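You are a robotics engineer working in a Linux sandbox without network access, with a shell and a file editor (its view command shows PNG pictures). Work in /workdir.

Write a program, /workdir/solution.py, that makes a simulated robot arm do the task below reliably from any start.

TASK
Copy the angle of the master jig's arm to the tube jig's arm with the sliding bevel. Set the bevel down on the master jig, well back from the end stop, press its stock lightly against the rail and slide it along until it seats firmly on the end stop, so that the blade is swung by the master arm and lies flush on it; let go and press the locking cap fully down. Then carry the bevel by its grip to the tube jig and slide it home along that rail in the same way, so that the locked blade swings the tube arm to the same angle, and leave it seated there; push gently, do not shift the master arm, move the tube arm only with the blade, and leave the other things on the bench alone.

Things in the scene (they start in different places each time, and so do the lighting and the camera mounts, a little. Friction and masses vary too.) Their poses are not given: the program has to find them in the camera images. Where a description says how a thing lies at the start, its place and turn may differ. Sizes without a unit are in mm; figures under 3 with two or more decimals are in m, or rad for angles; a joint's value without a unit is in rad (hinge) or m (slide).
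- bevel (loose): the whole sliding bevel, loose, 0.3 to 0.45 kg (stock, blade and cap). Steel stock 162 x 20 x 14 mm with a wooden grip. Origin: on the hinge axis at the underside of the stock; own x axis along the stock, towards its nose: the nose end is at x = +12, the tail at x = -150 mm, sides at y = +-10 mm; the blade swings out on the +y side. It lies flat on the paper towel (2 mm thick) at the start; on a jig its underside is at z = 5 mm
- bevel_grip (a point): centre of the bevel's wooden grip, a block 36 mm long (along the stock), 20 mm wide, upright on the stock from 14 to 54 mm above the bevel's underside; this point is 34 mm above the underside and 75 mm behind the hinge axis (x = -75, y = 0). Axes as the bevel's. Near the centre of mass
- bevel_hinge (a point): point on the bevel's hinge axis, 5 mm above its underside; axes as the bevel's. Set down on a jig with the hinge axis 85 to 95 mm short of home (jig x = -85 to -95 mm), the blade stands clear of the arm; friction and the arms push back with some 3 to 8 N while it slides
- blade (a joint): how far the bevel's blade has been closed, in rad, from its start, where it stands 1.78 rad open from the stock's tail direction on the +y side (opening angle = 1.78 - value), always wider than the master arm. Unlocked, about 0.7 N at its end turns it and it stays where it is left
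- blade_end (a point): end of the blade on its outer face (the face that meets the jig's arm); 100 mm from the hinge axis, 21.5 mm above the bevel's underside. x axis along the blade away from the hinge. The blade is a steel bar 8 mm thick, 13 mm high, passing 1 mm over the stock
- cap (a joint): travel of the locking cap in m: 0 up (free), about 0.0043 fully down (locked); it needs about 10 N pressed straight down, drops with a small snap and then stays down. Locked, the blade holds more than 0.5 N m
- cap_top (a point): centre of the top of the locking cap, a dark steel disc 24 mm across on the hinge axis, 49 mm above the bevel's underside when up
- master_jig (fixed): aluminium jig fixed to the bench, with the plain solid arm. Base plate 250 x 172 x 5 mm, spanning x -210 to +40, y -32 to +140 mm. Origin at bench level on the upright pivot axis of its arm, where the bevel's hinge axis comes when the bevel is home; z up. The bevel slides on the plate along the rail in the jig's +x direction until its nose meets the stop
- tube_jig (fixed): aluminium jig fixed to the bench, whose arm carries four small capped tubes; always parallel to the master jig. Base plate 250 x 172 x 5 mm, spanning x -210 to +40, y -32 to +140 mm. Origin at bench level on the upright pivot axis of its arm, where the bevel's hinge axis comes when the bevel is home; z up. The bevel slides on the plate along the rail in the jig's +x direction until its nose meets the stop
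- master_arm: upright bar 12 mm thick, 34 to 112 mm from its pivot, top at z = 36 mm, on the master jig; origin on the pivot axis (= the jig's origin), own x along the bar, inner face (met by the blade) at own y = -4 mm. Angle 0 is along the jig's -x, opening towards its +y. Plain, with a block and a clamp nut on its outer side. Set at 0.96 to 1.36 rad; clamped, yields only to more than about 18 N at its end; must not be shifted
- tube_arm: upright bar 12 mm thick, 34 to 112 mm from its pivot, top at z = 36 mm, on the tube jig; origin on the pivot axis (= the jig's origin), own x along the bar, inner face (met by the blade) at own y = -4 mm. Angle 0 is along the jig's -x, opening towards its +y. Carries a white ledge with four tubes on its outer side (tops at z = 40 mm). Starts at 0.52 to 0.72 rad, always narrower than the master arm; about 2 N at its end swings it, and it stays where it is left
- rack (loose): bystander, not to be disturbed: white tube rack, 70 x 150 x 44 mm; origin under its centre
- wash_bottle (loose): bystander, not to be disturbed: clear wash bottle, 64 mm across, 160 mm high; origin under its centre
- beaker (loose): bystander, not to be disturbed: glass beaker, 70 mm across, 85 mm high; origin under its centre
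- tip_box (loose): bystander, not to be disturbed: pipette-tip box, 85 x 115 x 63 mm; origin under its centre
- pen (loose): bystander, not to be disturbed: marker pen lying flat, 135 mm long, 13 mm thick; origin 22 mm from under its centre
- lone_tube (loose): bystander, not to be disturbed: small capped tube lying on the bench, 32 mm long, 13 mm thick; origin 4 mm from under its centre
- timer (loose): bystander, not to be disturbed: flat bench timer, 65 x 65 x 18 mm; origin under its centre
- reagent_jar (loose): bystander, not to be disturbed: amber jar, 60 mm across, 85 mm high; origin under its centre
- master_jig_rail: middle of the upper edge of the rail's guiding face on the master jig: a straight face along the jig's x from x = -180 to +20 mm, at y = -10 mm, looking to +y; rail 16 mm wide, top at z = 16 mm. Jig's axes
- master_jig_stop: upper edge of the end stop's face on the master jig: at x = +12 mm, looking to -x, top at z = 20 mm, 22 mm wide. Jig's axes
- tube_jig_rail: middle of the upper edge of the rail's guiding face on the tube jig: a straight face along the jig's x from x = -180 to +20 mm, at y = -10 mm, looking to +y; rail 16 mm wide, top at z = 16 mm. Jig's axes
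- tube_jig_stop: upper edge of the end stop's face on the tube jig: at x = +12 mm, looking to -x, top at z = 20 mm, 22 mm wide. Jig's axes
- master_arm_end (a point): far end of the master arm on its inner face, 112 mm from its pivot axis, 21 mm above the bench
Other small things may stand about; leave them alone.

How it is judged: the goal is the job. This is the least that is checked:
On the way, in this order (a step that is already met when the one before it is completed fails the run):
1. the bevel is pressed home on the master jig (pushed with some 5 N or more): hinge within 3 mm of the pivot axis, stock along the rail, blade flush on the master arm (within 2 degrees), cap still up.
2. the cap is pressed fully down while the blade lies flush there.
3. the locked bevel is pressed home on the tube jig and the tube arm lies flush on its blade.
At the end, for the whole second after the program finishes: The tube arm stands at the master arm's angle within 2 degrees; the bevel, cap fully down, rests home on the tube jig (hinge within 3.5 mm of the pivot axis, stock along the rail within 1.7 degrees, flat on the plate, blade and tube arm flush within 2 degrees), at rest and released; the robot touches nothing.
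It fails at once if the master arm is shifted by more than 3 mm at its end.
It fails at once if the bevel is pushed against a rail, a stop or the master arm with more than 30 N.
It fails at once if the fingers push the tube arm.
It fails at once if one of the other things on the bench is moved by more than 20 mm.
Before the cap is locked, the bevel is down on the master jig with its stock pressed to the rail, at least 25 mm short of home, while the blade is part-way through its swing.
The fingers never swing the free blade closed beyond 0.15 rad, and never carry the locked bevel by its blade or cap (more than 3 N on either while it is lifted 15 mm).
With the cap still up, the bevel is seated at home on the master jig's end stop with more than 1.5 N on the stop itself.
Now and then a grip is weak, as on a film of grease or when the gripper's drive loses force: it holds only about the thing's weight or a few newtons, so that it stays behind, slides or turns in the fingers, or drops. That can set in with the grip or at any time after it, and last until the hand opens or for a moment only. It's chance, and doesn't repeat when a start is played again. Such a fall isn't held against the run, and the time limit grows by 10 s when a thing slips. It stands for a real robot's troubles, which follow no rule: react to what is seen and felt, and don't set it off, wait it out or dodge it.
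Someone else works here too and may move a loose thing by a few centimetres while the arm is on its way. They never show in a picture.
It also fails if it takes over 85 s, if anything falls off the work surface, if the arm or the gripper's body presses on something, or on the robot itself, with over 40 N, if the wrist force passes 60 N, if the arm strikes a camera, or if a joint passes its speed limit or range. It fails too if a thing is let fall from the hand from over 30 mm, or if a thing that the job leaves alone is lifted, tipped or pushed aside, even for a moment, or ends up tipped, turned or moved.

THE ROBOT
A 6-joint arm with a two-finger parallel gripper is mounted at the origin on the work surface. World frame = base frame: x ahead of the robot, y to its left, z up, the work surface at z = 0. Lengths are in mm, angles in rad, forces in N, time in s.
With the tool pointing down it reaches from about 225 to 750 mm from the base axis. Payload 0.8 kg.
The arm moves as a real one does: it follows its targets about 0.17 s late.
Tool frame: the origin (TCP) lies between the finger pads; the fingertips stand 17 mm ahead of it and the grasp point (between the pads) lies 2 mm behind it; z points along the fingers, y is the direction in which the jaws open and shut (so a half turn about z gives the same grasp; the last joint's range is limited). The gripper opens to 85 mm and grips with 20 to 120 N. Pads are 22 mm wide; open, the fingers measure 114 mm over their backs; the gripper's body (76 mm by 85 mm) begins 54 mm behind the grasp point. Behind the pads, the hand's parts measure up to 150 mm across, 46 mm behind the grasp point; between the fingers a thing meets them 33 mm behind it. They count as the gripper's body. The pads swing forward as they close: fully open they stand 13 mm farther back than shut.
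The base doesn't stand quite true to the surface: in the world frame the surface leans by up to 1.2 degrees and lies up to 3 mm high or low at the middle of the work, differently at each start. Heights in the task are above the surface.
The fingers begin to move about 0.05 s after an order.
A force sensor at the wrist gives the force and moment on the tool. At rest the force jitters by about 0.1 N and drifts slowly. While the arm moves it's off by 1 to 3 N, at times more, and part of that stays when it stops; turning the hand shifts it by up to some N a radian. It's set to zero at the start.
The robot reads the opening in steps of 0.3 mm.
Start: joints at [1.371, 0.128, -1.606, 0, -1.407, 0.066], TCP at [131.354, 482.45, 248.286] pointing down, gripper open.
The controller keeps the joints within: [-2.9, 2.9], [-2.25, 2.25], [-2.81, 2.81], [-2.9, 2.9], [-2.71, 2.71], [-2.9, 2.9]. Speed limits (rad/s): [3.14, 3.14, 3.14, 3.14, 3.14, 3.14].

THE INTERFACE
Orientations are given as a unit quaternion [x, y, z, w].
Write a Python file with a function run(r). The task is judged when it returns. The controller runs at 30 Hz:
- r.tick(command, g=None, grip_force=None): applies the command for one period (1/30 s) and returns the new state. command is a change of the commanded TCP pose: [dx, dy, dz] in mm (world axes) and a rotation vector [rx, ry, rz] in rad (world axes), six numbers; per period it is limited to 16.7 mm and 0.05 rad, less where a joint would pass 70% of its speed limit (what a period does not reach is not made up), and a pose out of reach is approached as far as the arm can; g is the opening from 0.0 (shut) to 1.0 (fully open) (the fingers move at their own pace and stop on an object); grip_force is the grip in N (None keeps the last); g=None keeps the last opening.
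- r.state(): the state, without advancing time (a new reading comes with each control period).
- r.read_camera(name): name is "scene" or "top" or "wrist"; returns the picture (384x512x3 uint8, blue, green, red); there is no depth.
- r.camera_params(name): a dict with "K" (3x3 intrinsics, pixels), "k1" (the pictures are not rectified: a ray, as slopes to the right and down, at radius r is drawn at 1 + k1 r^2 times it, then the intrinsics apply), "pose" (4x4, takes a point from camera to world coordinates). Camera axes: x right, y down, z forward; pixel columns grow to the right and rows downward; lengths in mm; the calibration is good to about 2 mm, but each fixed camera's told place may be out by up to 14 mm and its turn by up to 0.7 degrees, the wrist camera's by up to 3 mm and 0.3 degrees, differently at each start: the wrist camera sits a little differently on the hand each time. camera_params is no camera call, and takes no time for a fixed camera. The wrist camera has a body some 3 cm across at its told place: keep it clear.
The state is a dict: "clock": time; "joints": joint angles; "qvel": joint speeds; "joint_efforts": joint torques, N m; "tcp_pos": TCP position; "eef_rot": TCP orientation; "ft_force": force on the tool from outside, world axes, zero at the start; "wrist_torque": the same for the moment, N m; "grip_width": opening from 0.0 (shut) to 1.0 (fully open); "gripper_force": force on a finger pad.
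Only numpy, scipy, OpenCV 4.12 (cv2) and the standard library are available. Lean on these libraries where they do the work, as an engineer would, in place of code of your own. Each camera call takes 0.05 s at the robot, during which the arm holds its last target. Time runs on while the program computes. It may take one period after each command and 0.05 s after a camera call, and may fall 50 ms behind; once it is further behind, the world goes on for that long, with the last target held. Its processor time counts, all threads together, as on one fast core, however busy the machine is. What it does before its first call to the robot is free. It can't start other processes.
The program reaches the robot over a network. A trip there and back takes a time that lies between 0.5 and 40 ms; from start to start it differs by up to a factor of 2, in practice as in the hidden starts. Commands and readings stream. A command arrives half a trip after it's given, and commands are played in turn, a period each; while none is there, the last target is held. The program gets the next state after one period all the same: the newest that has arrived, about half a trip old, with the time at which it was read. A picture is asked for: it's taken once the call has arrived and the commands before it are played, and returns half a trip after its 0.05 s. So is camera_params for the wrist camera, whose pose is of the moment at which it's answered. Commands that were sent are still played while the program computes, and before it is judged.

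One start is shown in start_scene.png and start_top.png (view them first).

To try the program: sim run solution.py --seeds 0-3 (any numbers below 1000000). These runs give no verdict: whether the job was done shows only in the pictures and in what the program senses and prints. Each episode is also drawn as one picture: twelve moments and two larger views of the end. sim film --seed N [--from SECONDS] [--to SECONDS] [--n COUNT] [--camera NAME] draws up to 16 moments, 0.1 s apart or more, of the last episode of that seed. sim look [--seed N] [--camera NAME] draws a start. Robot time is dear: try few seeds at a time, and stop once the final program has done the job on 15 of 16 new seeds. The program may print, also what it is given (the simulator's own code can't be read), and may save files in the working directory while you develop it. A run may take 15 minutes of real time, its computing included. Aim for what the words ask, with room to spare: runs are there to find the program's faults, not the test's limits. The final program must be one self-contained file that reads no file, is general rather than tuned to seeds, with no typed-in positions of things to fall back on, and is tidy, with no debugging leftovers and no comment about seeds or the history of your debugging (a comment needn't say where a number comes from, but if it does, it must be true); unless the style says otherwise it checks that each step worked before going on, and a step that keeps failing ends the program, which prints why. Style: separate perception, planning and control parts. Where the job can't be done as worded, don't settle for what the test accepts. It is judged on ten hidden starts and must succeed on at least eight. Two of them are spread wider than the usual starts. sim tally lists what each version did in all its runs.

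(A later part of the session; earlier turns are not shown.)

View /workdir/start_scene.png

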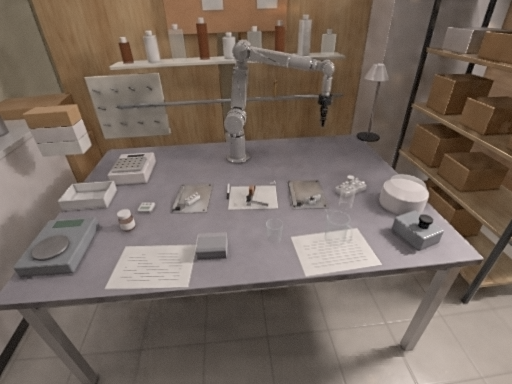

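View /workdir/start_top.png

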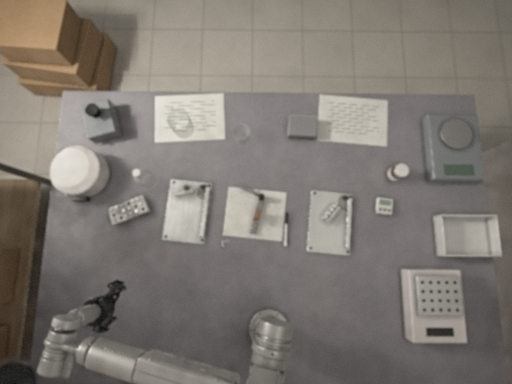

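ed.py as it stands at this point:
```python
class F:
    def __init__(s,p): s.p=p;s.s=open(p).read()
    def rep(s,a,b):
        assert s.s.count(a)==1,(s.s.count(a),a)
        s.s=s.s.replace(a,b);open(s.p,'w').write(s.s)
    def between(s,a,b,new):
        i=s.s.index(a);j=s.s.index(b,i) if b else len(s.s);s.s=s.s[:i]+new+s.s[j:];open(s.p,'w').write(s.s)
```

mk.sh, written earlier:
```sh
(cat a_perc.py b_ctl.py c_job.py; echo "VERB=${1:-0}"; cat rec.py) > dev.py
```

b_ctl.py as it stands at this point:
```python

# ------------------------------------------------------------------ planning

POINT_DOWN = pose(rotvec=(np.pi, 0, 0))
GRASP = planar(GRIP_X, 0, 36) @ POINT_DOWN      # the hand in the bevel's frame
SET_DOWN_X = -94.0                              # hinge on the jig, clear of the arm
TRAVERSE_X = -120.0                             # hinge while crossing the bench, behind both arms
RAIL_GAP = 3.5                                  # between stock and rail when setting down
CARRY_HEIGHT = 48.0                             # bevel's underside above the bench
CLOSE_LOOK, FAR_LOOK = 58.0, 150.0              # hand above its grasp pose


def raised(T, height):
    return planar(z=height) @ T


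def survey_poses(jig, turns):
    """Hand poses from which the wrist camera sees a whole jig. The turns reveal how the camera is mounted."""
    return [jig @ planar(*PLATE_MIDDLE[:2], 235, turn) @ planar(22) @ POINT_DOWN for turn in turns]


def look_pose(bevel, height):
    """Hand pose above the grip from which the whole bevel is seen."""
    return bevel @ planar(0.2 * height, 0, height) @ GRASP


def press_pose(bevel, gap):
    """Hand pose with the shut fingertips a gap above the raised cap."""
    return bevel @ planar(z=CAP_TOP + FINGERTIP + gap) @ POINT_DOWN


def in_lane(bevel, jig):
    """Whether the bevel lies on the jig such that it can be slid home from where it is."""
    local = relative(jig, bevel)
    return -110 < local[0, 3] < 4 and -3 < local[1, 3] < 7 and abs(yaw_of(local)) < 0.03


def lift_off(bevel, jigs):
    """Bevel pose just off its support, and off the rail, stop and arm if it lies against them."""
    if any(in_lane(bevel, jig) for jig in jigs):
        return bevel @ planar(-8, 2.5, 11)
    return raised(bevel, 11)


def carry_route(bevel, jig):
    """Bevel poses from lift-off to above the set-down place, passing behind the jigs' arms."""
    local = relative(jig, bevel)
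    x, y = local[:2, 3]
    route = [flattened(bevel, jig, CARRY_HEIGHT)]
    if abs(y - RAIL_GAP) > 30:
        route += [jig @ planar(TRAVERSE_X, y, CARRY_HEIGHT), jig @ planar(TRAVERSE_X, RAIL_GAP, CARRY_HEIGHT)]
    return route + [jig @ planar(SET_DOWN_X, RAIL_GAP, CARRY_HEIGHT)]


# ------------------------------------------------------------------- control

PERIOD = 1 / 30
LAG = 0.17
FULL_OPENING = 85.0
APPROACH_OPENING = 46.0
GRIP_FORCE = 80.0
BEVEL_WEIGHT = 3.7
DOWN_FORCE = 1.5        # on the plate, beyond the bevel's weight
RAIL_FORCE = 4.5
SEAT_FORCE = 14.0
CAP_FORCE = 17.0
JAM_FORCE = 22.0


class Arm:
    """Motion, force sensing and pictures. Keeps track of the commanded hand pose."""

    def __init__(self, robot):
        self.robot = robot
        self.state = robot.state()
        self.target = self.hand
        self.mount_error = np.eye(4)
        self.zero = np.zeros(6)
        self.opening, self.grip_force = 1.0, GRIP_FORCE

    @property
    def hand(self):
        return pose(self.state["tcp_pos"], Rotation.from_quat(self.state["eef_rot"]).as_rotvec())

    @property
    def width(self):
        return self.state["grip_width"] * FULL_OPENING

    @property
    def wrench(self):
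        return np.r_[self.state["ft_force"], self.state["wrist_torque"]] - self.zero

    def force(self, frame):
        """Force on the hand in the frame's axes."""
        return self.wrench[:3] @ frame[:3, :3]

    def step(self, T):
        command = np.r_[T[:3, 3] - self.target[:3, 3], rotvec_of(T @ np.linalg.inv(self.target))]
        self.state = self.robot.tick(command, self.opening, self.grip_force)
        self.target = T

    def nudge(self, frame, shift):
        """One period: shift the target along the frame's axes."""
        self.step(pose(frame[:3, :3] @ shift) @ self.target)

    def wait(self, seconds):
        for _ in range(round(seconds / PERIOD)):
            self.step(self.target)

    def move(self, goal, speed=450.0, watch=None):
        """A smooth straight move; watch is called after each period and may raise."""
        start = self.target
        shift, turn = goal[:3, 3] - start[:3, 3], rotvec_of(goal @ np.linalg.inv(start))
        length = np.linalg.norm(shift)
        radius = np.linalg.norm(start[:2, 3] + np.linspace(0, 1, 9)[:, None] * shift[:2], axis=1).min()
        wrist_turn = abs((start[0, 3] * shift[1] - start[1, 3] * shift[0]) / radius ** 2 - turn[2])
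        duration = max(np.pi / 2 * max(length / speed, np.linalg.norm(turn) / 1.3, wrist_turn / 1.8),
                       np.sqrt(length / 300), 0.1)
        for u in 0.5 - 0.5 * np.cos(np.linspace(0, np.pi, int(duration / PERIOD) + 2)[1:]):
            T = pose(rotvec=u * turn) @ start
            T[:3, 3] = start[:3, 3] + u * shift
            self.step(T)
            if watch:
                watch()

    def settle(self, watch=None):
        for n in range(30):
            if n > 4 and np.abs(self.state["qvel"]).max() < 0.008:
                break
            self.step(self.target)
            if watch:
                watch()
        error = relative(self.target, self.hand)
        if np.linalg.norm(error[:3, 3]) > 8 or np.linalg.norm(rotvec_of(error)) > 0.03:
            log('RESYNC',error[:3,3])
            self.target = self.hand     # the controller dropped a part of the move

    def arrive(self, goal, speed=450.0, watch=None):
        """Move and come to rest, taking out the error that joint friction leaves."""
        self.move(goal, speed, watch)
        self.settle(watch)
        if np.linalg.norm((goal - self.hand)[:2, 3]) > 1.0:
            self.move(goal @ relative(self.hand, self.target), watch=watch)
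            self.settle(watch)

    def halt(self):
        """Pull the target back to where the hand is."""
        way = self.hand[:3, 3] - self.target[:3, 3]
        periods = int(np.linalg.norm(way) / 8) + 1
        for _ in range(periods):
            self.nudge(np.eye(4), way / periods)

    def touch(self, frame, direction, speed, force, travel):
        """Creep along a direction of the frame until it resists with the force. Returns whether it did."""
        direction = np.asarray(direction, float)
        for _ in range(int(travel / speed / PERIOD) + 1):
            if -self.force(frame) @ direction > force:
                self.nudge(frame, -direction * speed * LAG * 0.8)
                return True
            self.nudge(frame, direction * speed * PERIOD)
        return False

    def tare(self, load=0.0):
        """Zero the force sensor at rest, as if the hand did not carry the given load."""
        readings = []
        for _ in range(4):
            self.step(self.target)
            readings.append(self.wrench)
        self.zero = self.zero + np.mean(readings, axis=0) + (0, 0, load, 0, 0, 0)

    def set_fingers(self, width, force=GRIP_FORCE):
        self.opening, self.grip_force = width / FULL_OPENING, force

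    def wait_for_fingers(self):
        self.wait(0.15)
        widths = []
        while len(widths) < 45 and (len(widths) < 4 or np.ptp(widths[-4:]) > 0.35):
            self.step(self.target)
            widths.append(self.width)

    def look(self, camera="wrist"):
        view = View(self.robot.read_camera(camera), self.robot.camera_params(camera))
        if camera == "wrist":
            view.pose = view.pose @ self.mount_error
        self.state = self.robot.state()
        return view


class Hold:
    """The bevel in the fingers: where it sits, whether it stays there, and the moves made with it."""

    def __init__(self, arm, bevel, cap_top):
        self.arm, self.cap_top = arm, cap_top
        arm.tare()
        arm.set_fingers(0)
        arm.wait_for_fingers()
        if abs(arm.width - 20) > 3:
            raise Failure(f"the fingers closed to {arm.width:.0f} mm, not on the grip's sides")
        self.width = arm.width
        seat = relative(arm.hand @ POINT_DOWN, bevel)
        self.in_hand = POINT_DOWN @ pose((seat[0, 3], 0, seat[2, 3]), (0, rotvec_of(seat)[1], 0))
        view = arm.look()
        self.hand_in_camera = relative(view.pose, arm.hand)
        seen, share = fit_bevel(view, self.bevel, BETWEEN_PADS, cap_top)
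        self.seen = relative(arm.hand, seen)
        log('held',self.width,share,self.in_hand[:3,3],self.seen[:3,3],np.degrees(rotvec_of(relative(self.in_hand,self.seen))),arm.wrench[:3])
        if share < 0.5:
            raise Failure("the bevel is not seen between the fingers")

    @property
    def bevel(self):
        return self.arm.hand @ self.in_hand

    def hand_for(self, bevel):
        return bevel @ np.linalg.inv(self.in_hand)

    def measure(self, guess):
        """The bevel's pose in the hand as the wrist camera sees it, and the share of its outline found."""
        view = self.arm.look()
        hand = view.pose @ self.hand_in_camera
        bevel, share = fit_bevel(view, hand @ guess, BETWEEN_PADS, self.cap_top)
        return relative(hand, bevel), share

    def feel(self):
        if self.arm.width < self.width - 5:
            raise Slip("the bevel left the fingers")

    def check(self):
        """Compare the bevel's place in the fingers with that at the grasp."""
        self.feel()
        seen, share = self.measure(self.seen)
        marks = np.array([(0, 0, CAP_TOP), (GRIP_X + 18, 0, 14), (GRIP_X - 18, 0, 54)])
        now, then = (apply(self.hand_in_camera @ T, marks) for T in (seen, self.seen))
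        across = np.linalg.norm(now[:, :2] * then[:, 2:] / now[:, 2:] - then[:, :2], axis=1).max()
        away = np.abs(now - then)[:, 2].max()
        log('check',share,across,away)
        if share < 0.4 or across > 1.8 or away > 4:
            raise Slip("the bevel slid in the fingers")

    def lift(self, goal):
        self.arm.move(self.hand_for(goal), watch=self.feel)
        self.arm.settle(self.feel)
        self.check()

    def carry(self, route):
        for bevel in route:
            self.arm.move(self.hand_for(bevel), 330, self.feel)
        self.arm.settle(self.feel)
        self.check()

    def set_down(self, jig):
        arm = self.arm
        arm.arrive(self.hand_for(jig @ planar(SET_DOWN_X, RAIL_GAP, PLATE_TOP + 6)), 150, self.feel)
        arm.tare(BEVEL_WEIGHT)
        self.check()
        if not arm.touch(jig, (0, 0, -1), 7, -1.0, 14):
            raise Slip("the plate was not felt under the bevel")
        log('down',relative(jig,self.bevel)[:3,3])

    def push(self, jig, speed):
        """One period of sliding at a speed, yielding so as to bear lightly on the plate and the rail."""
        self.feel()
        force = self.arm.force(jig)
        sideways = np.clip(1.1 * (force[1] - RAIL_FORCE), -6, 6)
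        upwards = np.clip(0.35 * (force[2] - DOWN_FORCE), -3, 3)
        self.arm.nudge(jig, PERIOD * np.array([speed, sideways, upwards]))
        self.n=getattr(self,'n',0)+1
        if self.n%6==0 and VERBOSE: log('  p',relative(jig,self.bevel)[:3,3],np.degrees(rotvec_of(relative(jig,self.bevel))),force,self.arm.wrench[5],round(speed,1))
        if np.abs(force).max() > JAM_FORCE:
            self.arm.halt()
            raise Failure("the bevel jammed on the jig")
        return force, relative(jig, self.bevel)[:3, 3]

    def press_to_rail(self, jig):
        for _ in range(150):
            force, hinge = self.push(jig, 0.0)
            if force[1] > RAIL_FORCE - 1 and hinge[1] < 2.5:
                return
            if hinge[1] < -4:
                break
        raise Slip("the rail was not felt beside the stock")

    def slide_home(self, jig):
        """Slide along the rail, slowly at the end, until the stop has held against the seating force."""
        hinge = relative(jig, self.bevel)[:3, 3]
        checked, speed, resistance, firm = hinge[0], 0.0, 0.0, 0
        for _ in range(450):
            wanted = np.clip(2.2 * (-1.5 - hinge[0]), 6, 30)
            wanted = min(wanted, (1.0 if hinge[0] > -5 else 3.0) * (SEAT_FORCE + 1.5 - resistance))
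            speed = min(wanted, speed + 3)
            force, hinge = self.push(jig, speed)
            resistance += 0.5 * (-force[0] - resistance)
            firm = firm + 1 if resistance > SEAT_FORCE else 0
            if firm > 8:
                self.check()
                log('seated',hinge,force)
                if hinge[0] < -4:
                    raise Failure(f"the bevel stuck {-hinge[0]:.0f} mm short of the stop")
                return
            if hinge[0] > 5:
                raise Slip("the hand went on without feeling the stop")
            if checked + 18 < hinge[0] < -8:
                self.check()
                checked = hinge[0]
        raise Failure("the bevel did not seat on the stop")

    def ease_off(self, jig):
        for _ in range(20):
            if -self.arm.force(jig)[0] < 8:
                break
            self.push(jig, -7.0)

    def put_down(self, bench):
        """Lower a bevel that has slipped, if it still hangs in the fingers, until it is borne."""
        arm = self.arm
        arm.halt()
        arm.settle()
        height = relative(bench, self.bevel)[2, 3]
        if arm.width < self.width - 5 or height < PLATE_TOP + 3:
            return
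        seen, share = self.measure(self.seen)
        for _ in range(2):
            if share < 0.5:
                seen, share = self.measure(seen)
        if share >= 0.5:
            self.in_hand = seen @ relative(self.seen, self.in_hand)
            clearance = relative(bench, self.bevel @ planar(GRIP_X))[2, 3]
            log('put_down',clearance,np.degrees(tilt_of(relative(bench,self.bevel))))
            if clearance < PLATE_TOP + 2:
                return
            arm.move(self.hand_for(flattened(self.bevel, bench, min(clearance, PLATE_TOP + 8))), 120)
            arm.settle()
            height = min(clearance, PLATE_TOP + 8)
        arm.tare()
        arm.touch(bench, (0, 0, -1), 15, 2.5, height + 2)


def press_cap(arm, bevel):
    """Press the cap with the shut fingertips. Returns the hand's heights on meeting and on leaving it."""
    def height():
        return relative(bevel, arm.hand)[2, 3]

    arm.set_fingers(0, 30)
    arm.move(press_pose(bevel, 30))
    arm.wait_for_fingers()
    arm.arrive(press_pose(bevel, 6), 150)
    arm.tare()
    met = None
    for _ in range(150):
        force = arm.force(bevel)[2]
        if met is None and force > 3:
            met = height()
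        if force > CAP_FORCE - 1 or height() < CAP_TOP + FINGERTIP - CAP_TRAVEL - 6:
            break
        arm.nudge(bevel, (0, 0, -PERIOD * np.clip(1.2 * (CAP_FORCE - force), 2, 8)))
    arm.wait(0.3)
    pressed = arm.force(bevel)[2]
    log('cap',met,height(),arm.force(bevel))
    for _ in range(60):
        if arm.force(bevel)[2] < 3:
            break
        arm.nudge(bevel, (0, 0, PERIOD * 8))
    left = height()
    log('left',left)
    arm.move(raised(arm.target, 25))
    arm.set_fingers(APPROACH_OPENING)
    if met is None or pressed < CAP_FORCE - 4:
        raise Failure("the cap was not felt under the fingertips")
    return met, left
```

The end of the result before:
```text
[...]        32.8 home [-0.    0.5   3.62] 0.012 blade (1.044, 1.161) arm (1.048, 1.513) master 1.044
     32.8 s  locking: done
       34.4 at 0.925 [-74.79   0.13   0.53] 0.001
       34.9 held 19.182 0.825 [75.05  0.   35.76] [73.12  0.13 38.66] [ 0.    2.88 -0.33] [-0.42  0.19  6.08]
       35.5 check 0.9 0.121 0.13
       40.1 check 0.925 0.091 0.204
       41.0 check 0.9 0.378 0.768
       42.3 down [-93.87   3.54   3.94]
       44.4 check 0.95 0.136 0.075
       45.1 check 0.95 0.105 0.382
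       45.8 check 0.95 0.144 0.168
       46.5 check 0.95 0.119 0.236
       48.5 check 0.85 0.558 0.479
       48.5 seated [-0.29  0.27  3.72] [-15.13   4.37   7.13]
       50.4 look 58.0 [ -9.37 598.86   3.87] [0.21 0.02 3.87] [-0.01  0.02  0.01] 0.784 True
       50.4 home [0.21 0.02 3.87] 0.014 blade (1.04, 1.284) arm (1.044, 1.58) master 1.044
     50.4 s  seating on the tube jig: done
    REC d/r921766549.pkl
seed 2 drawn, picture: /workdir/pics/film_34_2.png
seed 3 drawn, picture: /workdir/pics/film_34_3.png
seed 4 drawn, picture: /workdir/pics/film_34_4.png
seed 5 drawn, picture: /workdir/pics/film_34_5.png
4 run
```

```bash
cd /workdir; python3 - <<'E'
from ed import F
b=F('b_ctl.py')
b.rep("planar(GRIP_X, 0, 36)","planar(GRIP_X, 0, 38)")
b.rep("press_pose(bevel, 6)","press_pose(bevel, 11)")
b.rep("PLATE_TOP + 6)), 150","PLATE_TOP + 5)), 150")
b.rep("        log('check',share,across,away)","        if share<.75 or across>.8 or away>1.5: log('check',share,across,away)")
E
sh mk.sh 0; sim run dev.py --seeds 6-13 > o1.txt; grep -vE " (arms|at|held|down|left) |survey: done" o1.txt | cut -c1-170
```

View /workdir/pics/film_34_5.png

```text
seed 6: ran (51.96 s, 0.37 s of it while the program computed)
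  peaks (forces smoothed over 0.04 s; joint_speed as a share of its limit): {'wrist_N': 20.09, 'joint_speed': 0.37}
  printed:
       7.8 survey [4, 4, 4, 4] 0.191 [0.2 1.  0. ] [array([552.13, 186.2 ,   3.27]), array([ 598.11, -399.46,    0.4 ])] 4.677 [-0.41 -0.01 -0.01] [0.02 0.09 0.04]
       9.4 look 150.0 [   0.63 -211.21    3.44] [  2.51 376.26   3.44] [0.03 0.01 0.63] 0.758 True
       10.4 look 58.0 [  -0.01 -210.84    2.46] [  1.87 376.63   2.46] [0.02 0.02 0.63] 0.898 True
       24.4 seated [-0.63 -0.09  3.68] [-14.85   4.63   6.99]
       26.2 look 58.0 [ 0.24 -0.16  4.11] [  2.12 587.31   4.11] [ 0.02  0.03 -0.07] 0.837 True
       26.2 home [ 0.24 -0.16  4.11] -0.066 blade (1.34, 0.77) arm (1.34, 1.307) master 1.336
     26.2 s  seating on the master jig: done
       26.3 home [ 0.24 -0.16  4.11] -0.066 blade (1.34, 0.77) arm (1.34, 1.307) master 1.336
       30.5 cap 66.516 61.705 [-7.61 -1.69 18.44]
       32.5 look 58.0 [ 0.27 -0.16  4.16] [  2.15 587.31   4.16] [ 0.01  0.02 -0.06] 0.898 True
       32.5 home [ 0.27 -0.16  4.16] -0.055 blade (1.336, 0.733) arm (1.332, 1.313) master 1.336
     32.5 s  locking: done
       48.5 seated [-0.02 -0.11  4.  ] [-14.79   5.08   5.2 ]
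       50.5 look 58.0 [  -1.73 -587.48    4.09] [ 0.15 -0.01  4.09] [ 0.02  0.02 -0.04] 0.816 True
       50.5 home [ 0.15 -0.01  4.09] -0.045 blade (1.34, 0.824) arm (1.324, 1.314) master 1.336
     50.5 s  seating on the tube jig: done
    REC d/r921787398.pkl
seed 7: ran (51.88 s, 0.28 s of it while the program computed)
  peaks (forces smoothed over 0.04 s; joint_speed as a share of its limit): {'wrist_N': 20.08, 'joint_speed': 0.37}
  printed:
       7.6 survey [4, 4, 4, 4] 0.209 [ 0.9  -0.44  0.  ] [array([563.12, 334.26,   5.32]), array([ 544.77, -261.35,   -4.18])] -3.176 [ 1.15 -0.24 -0.08] [ 0.03  0.04 -0.
       9.1 look 150.0 [-25.89 341.64   2.15] [ -11.26 -254.15    2.15] [ 0.    0.03 12.39] 0.727 True
       10.1 look 58.0 [-25.71 342.2    2.39] [ -11.09 -253.59    2.39] [ 0.01  0.03 12.37] 0.796 True
       24.8 seated [-0.22  0.02  3.74] [-15.02   4.2    6.32]
       26.7 look 58.0 [0.41 0.05 3.94] [  15.04 -595.74    3.94] [ 0.03  0.03 -0.22] 0.816 True
       26.7 home [0.41 0.05 3.94] -0.215 blade (1.288, 0.867) arm (1.292, 1.085) master 1.28
     26.7 s  seating on the master jig: done
       26.7 home [0.41 0.05 3.94] -0.215 blade (1.288, 0.867) arm (1.292, 1.085) master 1.28
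       30.8 cap 67.764 62.977 [-7.21  3.15 18.38]
       32.9 look 58.0 [ 0.39 -0.09  4.29] [  15.01 -595.88    4.29] [ 0.03  0.03 -0.3 ] 0.796 True
       32.9 home [ 0.39 -0.09  4.29] -0.297 blade (1.288, 0.841) arm (1.288, 1.092) master 1.28
     32.9 s  locking: done
       48.5 seated [ 0.04 -0.01  4.08] [-14.91   4.32   5.7 ]
       50.5 look 58.0 [-14.4  595.47   4.23] [ 0.23 -0.32  4.23] [ 0.02  0.03 -0.33] 0.816 True
       50.5 home [ 0.23 -0.32  4.23] -0.327 blade (1.288, 0.817) arm (1.268, 1.201) master 1.28
     50.5 s  seating on the tube jig: done
    REC d/r921787242.pkl
seed 8: ran (51.88 s, 0.31 s of it while the program computed)
  peaks (forces smoothed over 0.04 s; joint_speed as a share of its limit): {'wrist_N': 20.63, 'joint_speed': 0.37}
  printed:
       7.7 survey [4, 4, 4, 4] 0.238 [-0.06  0.46  0.  ] [array([538.19, 174.78,  -1.09]), array([ 547.31, -396.78,   -0.57])] 2.99 [ 1.45 -0.3  -0.11] [ 0.06 -0.03 -0.04
       9.3 look 150.0 [ -40.01 -211.43    2.3 ] [-19.31 359.82   2.3 ] [ 0.06  0.02 -6.32] 0.818 True
       10.4 look 58.0 [ -40.4  -211.26    1.52] [-19.69 360.     1.52] [ 0.01  0.03 -6.36] 0.837 True
       24.4 seated [-0.84 -0.08  3.32] [-14.85   4.81   6.85]
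       26.2 look 58.0 [-0.04 -0.05  3.85] [ 20.66 571.2    3.85] [ 0.02  0.03 -0.22] 0.796 True
       26.2 home [-0.04 -0.05  3.85] -0.215 blade (1.2, 0.897) arm (1.2, 0.967) master 1.196
     26.2 s  seating on the master jig: done
       26.2 home [-0.04 -0.05  3.85] -0.215 blade (1.2, 0.897) arm (1.2, 0.967) master 1.196
       30.4 cap 67.899 63.092 [-7.89 -1.28 19.13]
       32.3 look 58.0 [0.25 0.05 4.1 ] [ 20.96 571.31   4.1 ] [ 0.01  0.02 -0.16] 0.755 True
       32.3 home [0.25 0.05 4.1 ] -0.162 blade (1.2, 0.89) arm (1.2, 0.955) master 1.196
     32.3 s  locking: done
       48.5 seated [-0.14  0.02  3.84] [-14.84   4.75   4.69]
       50.5 look 58.0 [ -20.36 -571.02    4.29] [0.35 0.24 4.29] [ 0.02  0.02 -0.15] 0.776 True
       50.5 home [0.35 0.24 4.29] -0.152 blade (1.204, 0.999) arm (1.2, 1.171) master 1.196
     50.5 s  seating on the tube jig: done
    REC d/r921788219.pkl
seed 9: ran (52.52 s, 0.28 s of it while the program computed)
  peaks (forces smoothed over 0.04 s; joint_speed as a share of its limit): {'wrist_N': 19.95, 'joint_speed': 0.37}
  printed:
       7.8 survey [4, 4, 4, 4] 0.285 [-0.41  0.7   0.  ] [array([553.89, 312.5 ,  -3.62]), array([ 565.82, -286.73,    0.55])] 2.982 [-0.42  0.33  0.11] [-0.11 -0.02  0. 
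       9.5 look 150.0 [  -4.03 -226.8     1.92] [ 15.28 372.25   1.92] [ 0.04  0.02 -4.5 ] 0.903 True
       10.5 look 58.0 [  -3.96 -226.88    2.66] [ 15.34 372.17   2.66] [ 0.03  0.02 -4.75] 0.837 True
       24.6 seated [-0.63  0.25  4.28] [-15.33   4.36   6.51]
       26.6 look 58.0 [0.15 0.04 4.39] [ 19.45 599.09   4.39] [ 0.    0.03 -0.13] 0.939 True
       26.6 home [0.15 0.04 4.39] -0.126 blade (1.244, 1.114) arm (1.248, 1.407) master 1.248
     26.6 s  seating on the master jig: done
       26.6 home [0.15 0.04 4.39] -0.126 blade (1.244, 1.114) arm (1.248, 1.407) master 1.248
       30.8 cap 67.526 62.753 [-7.55 -2.13 18.2 ]
       33.0 look 58.0 [-0.21  0.12  4.16] [ 19.09 599.17   4.16] [ 0.01  0.03 -0.1 ] 0.925 True
       33.0 home [-0.21  0.12  4.16] -0.103 blade (1.244, 1.126) arm (1.244, 1.413) master 1.248
     33.0 s  locking: done
       49.1 seated [-0.53  0.26  3.87] [-15.58   4.45   5.68]
       51.1 look 58.0 [ -19.04 -598.87    4.75] [0.27 0.18 4.75] [ 0.02  0.03 -0.17] 0.837 True
       51.1 home [0.27 0.18 4.75] -0.175 blade (1.244, 1.038) arm (1.248, 1.299) master 1.248
     51.1 s  seating on the tube jig: done
    REC d/r921788211.pkl
seed 10: ran (50.58 s, 0.33 s of it while the program computed)
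  peaks (forces smoothed over 0.04 s; joint_speed as a share of its limit): {'wrist_N': 19.69, 'joint_speed': 0.37}
  printed:
       7.7 survey [4, 3, 3, 4] 0.246 [0.42 0.6  0.  ] [array([574.66, 320.35,   0.34]), array([ 534.21, -263.56,   -3.48])] -4.219 [ 1.65 -1.   -0.34] [0.06 0.27 0.05]
       9.2 look 150.0 [ -27.91 -224.71    2.52] [-30.56 360.61   2.52] [ 0.05  0.03 10.92] 0.788 True
       10.2 look 58.0 [ -28.14 -224.4     2.51] [-30.79 360.92   2.51] [ 0.02  0.03 10.98] 0.796 True
       23.9 seated [-0.76  0.02  4.2 ] [-14.83   4.19   6.04]
       25.8 look 58.0 [ 0.01 -0.01  4.27] [ -2.65 585.31   4.27] [ 0.01  0.04 -0.19] 0.898 True
       25.8 home [ 0.01 -0.01  4.27] -0.189 blade (1.012, 1.028) arm (1.012, 1.134) master 1.012
     25.8 s  seating on the master jig: done
       25.8 home [ 0.01 -0.01  4.27] -0.189 blade (1.012, 1.028) arm (1.012, 1.134) master 1.012
       29.7 cap 69.693 64.924 [-7.28 -3.9  17.88]
       31.8 look 58.0 [ 0.14 -0.15  4.6 ] [ -2.51 585.17   4.6 ] [-0.    0.03 -0.27] 0.878 True
       31.8 home [ 0.14 -0.15  4.6 ] -0.273 blade (1.008, 1.016) arm (1.016, 1.119) master 1.012
     31.8 s  locking: done
       47.3 seated [-0.24  0.16  3.91] [-15.18   4.65   6.56]
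       49.2 look 58.0 [   2.89 -585.02    4.59] [0.24 0.3  4.59] [ 0.03  0.02 -0.22] 0.837 True
       49.2 home [0.24 0.3  4.59] -0.218 blade (1.02, 1.036) arm (1.016, 1.182) master 1.012
     49.2 s  seating on the tube jig: done
    REC d/r921806380.pkl
seed 11: ran (52.03 s, 0.39 s of it while the program computed)
  peaks (forces smoothed over 0.04 s; joint_speed as a share of its limit): {'wrist_N': 19.96, 'joint_speed': 0.37}
  printed:
       7.9 survey [4, 4, 4, 3] 0.309 [-0.39 -0.56  0.  ] [array([589.97, 262.82,  -6.51]), array([ 621.98, -329.35,   -2.13])] 3.591 [-0.46 -1.58 -0.52] [ 0.12 -0.11 -0.0
       9.4 look 150.0 [ -14.68 -266.1     2.79] [ -9.58 326.94   2.79] [ 0.03  0.02 -1.  ] 0.806 True
       10.5 look 58.0 [ -14.79 -265.67    2.71] [ -9.69 327.37   2.71] [ 0.03  0.02 -1.13] 0.776 True
       24.7 seated [-0.5   0.11  4.41] [-15.5    4.4    7.02]
       26.6 look 58.0 [0.06 0.19 4.67] [  5.15 593.23   4.67] [ 0.01  0.03 -0.38] 0.776 True
       26.6 home [0.06 0.19 4.67] -0.376 blade (1.156, 1.343) arm (1.156, 1.502) master 1.154
     26.6 s  seating on the master jig: done
       26.6 home [0.06 0.19 4.67] -0.376 blade (1.156, 1.343) arm (1.156, 1.502) master 1.154
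       30.6 cap 69.123 64.34 [-8.07 -1.87 18.16]
       32.6 look 58.0 [0.06 0.34 4.94] [  5.16 593.37   4.94] [ 0.02  0.03 -0.38] 0.776 True
       32.6 home [0.06 0.34 4.94] -0.375 blade (1.156, 1.343) arm (1.156, 1.504) master 1.154
     32.6 s  locking: done
       48.6 seated [-0.21  0.03  4.16] [-15.26   5.21   5.46]
       50.6 look 58.0 [  -5.04 -592.53    4.61] [0.06 0.5  4.61] [ 0.04  0.03 -0.19] 0.776 True
       50.6 home [0.06 0.5  4.61] -0.19 blade (1.152, 1.167) arm (1.156, 1.566) master 1.154
     50.6 s  seating on the tube jig: done
    REC d/r921806727.pkl
seed 12: ran (52.76 s, 0.37 s of it while the program computed)
  peaks (forces smoothed over 0.04 s; joint_speed as a share of its limit): {'wrist_N': 19.92, 'joint_speed': 0.37}
  printed:
       7.8 survey [4, 4, 4, 4] 0.262 [-0.56 -0.56  0.  ] [array([583.04, 235.09,  -0.12]), array([ 521.46, -340.47,    4.9 ])] -5.862 [0.6  0.78 0.25] [-0.07  0.18  0.05]
       9.4 look 150.0 [-34.95 361.79   1.74] [ -37.38 -217.06    1.74] [0.02 0.03 6.28] 0.95 True
       10.5 look 58.0 [-34.44 361.83   1.89] [ -36.87 -217.02    1.89] [-0.    0.02  6.19] 0.878 True
       25.5 seated [-0.12  0.36  4.03] [-14.76   4.21   6.07]
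       27.5 look 58.0 [0.06 0.23 3.66] [  -2.36 -578.63    3.66] [0.   0.04 0.04] 0.878 True
       27.5 home [0.06 0.23 3.66] 0.041 blade (1.14, 1.232) arm (1.144, 1.527) master 1.136
     27.5 s  seating on the master jig: done
       27.5 home [0.06 0.23 3.66] 0.041 blade (1.14, 1.232) arm (1.144, 1.527) master 1.136
       31.7 cap 67.244 62.461 [-6.73  4.23 18.39]
       33.7 look 58.0 [0.44 0.2  3.96] [  -1.99 -578.66    3.96] [ 0.01  0.02 -0.01] 0.878 True
       33.7 home [0.44 0.2  3.96] -0.007 blade (1.136, 1.231) arm (1.14, 1.563) master 1.136
     33.7 s  locking: done
       49.4 seated [-0.36  0.45  3.9 ] [-14.92   4.42   6.5 ]
       51.4 look 58.0 [  2.34 579.16   4.06] [-0.08  0.3   4.06] [0.01 0.02 0.07] 0.9 True
       51.4 home [-0.08  0.3   4.06] 0.074 blade (1.136, 1.221) arm (1.14, 1.498) master 1.136
     51.4 s  seating on the tube jig: done
    REC d/r921807561.pkl
seed 13: ran (52.21 s, 0.34 s of it while the program computed)
  peaks (forces smoothed over 0.04 s; joint_speed as a share of its limit): {'wrist_N': 19.81, 'joint_speed': 0.37}
  printed:
       7.8 survey [4, 4, 4, 4] 0.31 [0.26 0.63 0.  ] [array([561.8 , 215.14,   0.26]), array([ 501.46, -369.26,   -1.75])] -5.931 [-1.03  0.53  0.17] [-0.06 -0.05  0.01]
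       9.4 look 150.0 [ -0.9  351.16   2.87] [  -0.51 -236.34    2.87] [-0.03  0.02  2.71] 0.8 True
       10.4 look 58.0 [ -1.18 351.26   2.67] [  -0.79 -236.24    2.67] [0.01 0.02 2.55] 0.837 True
       25.2 seated [-0.6   0.17  4.11] [-14.96   4.56   6.22]
       27.1 look 58.0 [-0.21  0.24  4.02] [   0.17 -587.26    4.02] [ 0.    0.04 -0.17] 0.837 True
       27.1 home [-0.21  0.24  4.02] -0.173 blade (1.304, 1.071) arm (1.304, 1.256) master 1.304
     27.1 s  seating on the master jig: done
       27.1 home [-0.21  0.24  4.02] -0.173 blade (1.304, 1.071) arm (1.304, 1.256) master 1.304
       31.4 cap 67.281 62.516 [-6.68  3.98 17.97]
       33.4 look 58.0 [-0.02  0.29  4.41] [   0.37 -587.22    4.41] [ 0.01  0.03 -0.22] 0.837 True
       33.4 home [-0.02  0.29  4.41] -0.22 blade (1.304, 1.043) arm (1.304, 1.261) master 1.304
     33.4 s  locking: done
       48.9 seated [-0.42  0.17  4.37] [-15.33   4.62   6.45]
       50.8 look 58.0 [ -0.39 587.75   4.56] [0.   0.25 4.56] [ 0.01  0.02 -0.13] 0.857 True
       50.8 home [0.   0.25 4.56] -0.129 blade (1.308, 1.212) arm (1.308, 1.383) master 1.304
     50.8 s  seating on the tube jig: done
    REC d/r921807752.pkl
seed 6 drawn, picture: /workdir/pics/film_42_6.png
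seed 7 drawn, picture: /workdir/pics/film_42_7.png
seed 8 drawn, picture: /workdir/pics/film_42_8.png
seed 9 drawn, picture: /workdir/pics/film_42_9.png
seed 10 drawn, picture: /workdir/pics/film_42_10.png
seed 11 drawn, picture: /workdir/pics/film_42_11.png
seed 12 drawn, picture: /workdir/pics/film_42_12.png
seed 13 drawn, picture: /workdir/pics/film_42_13.png
8 run
```

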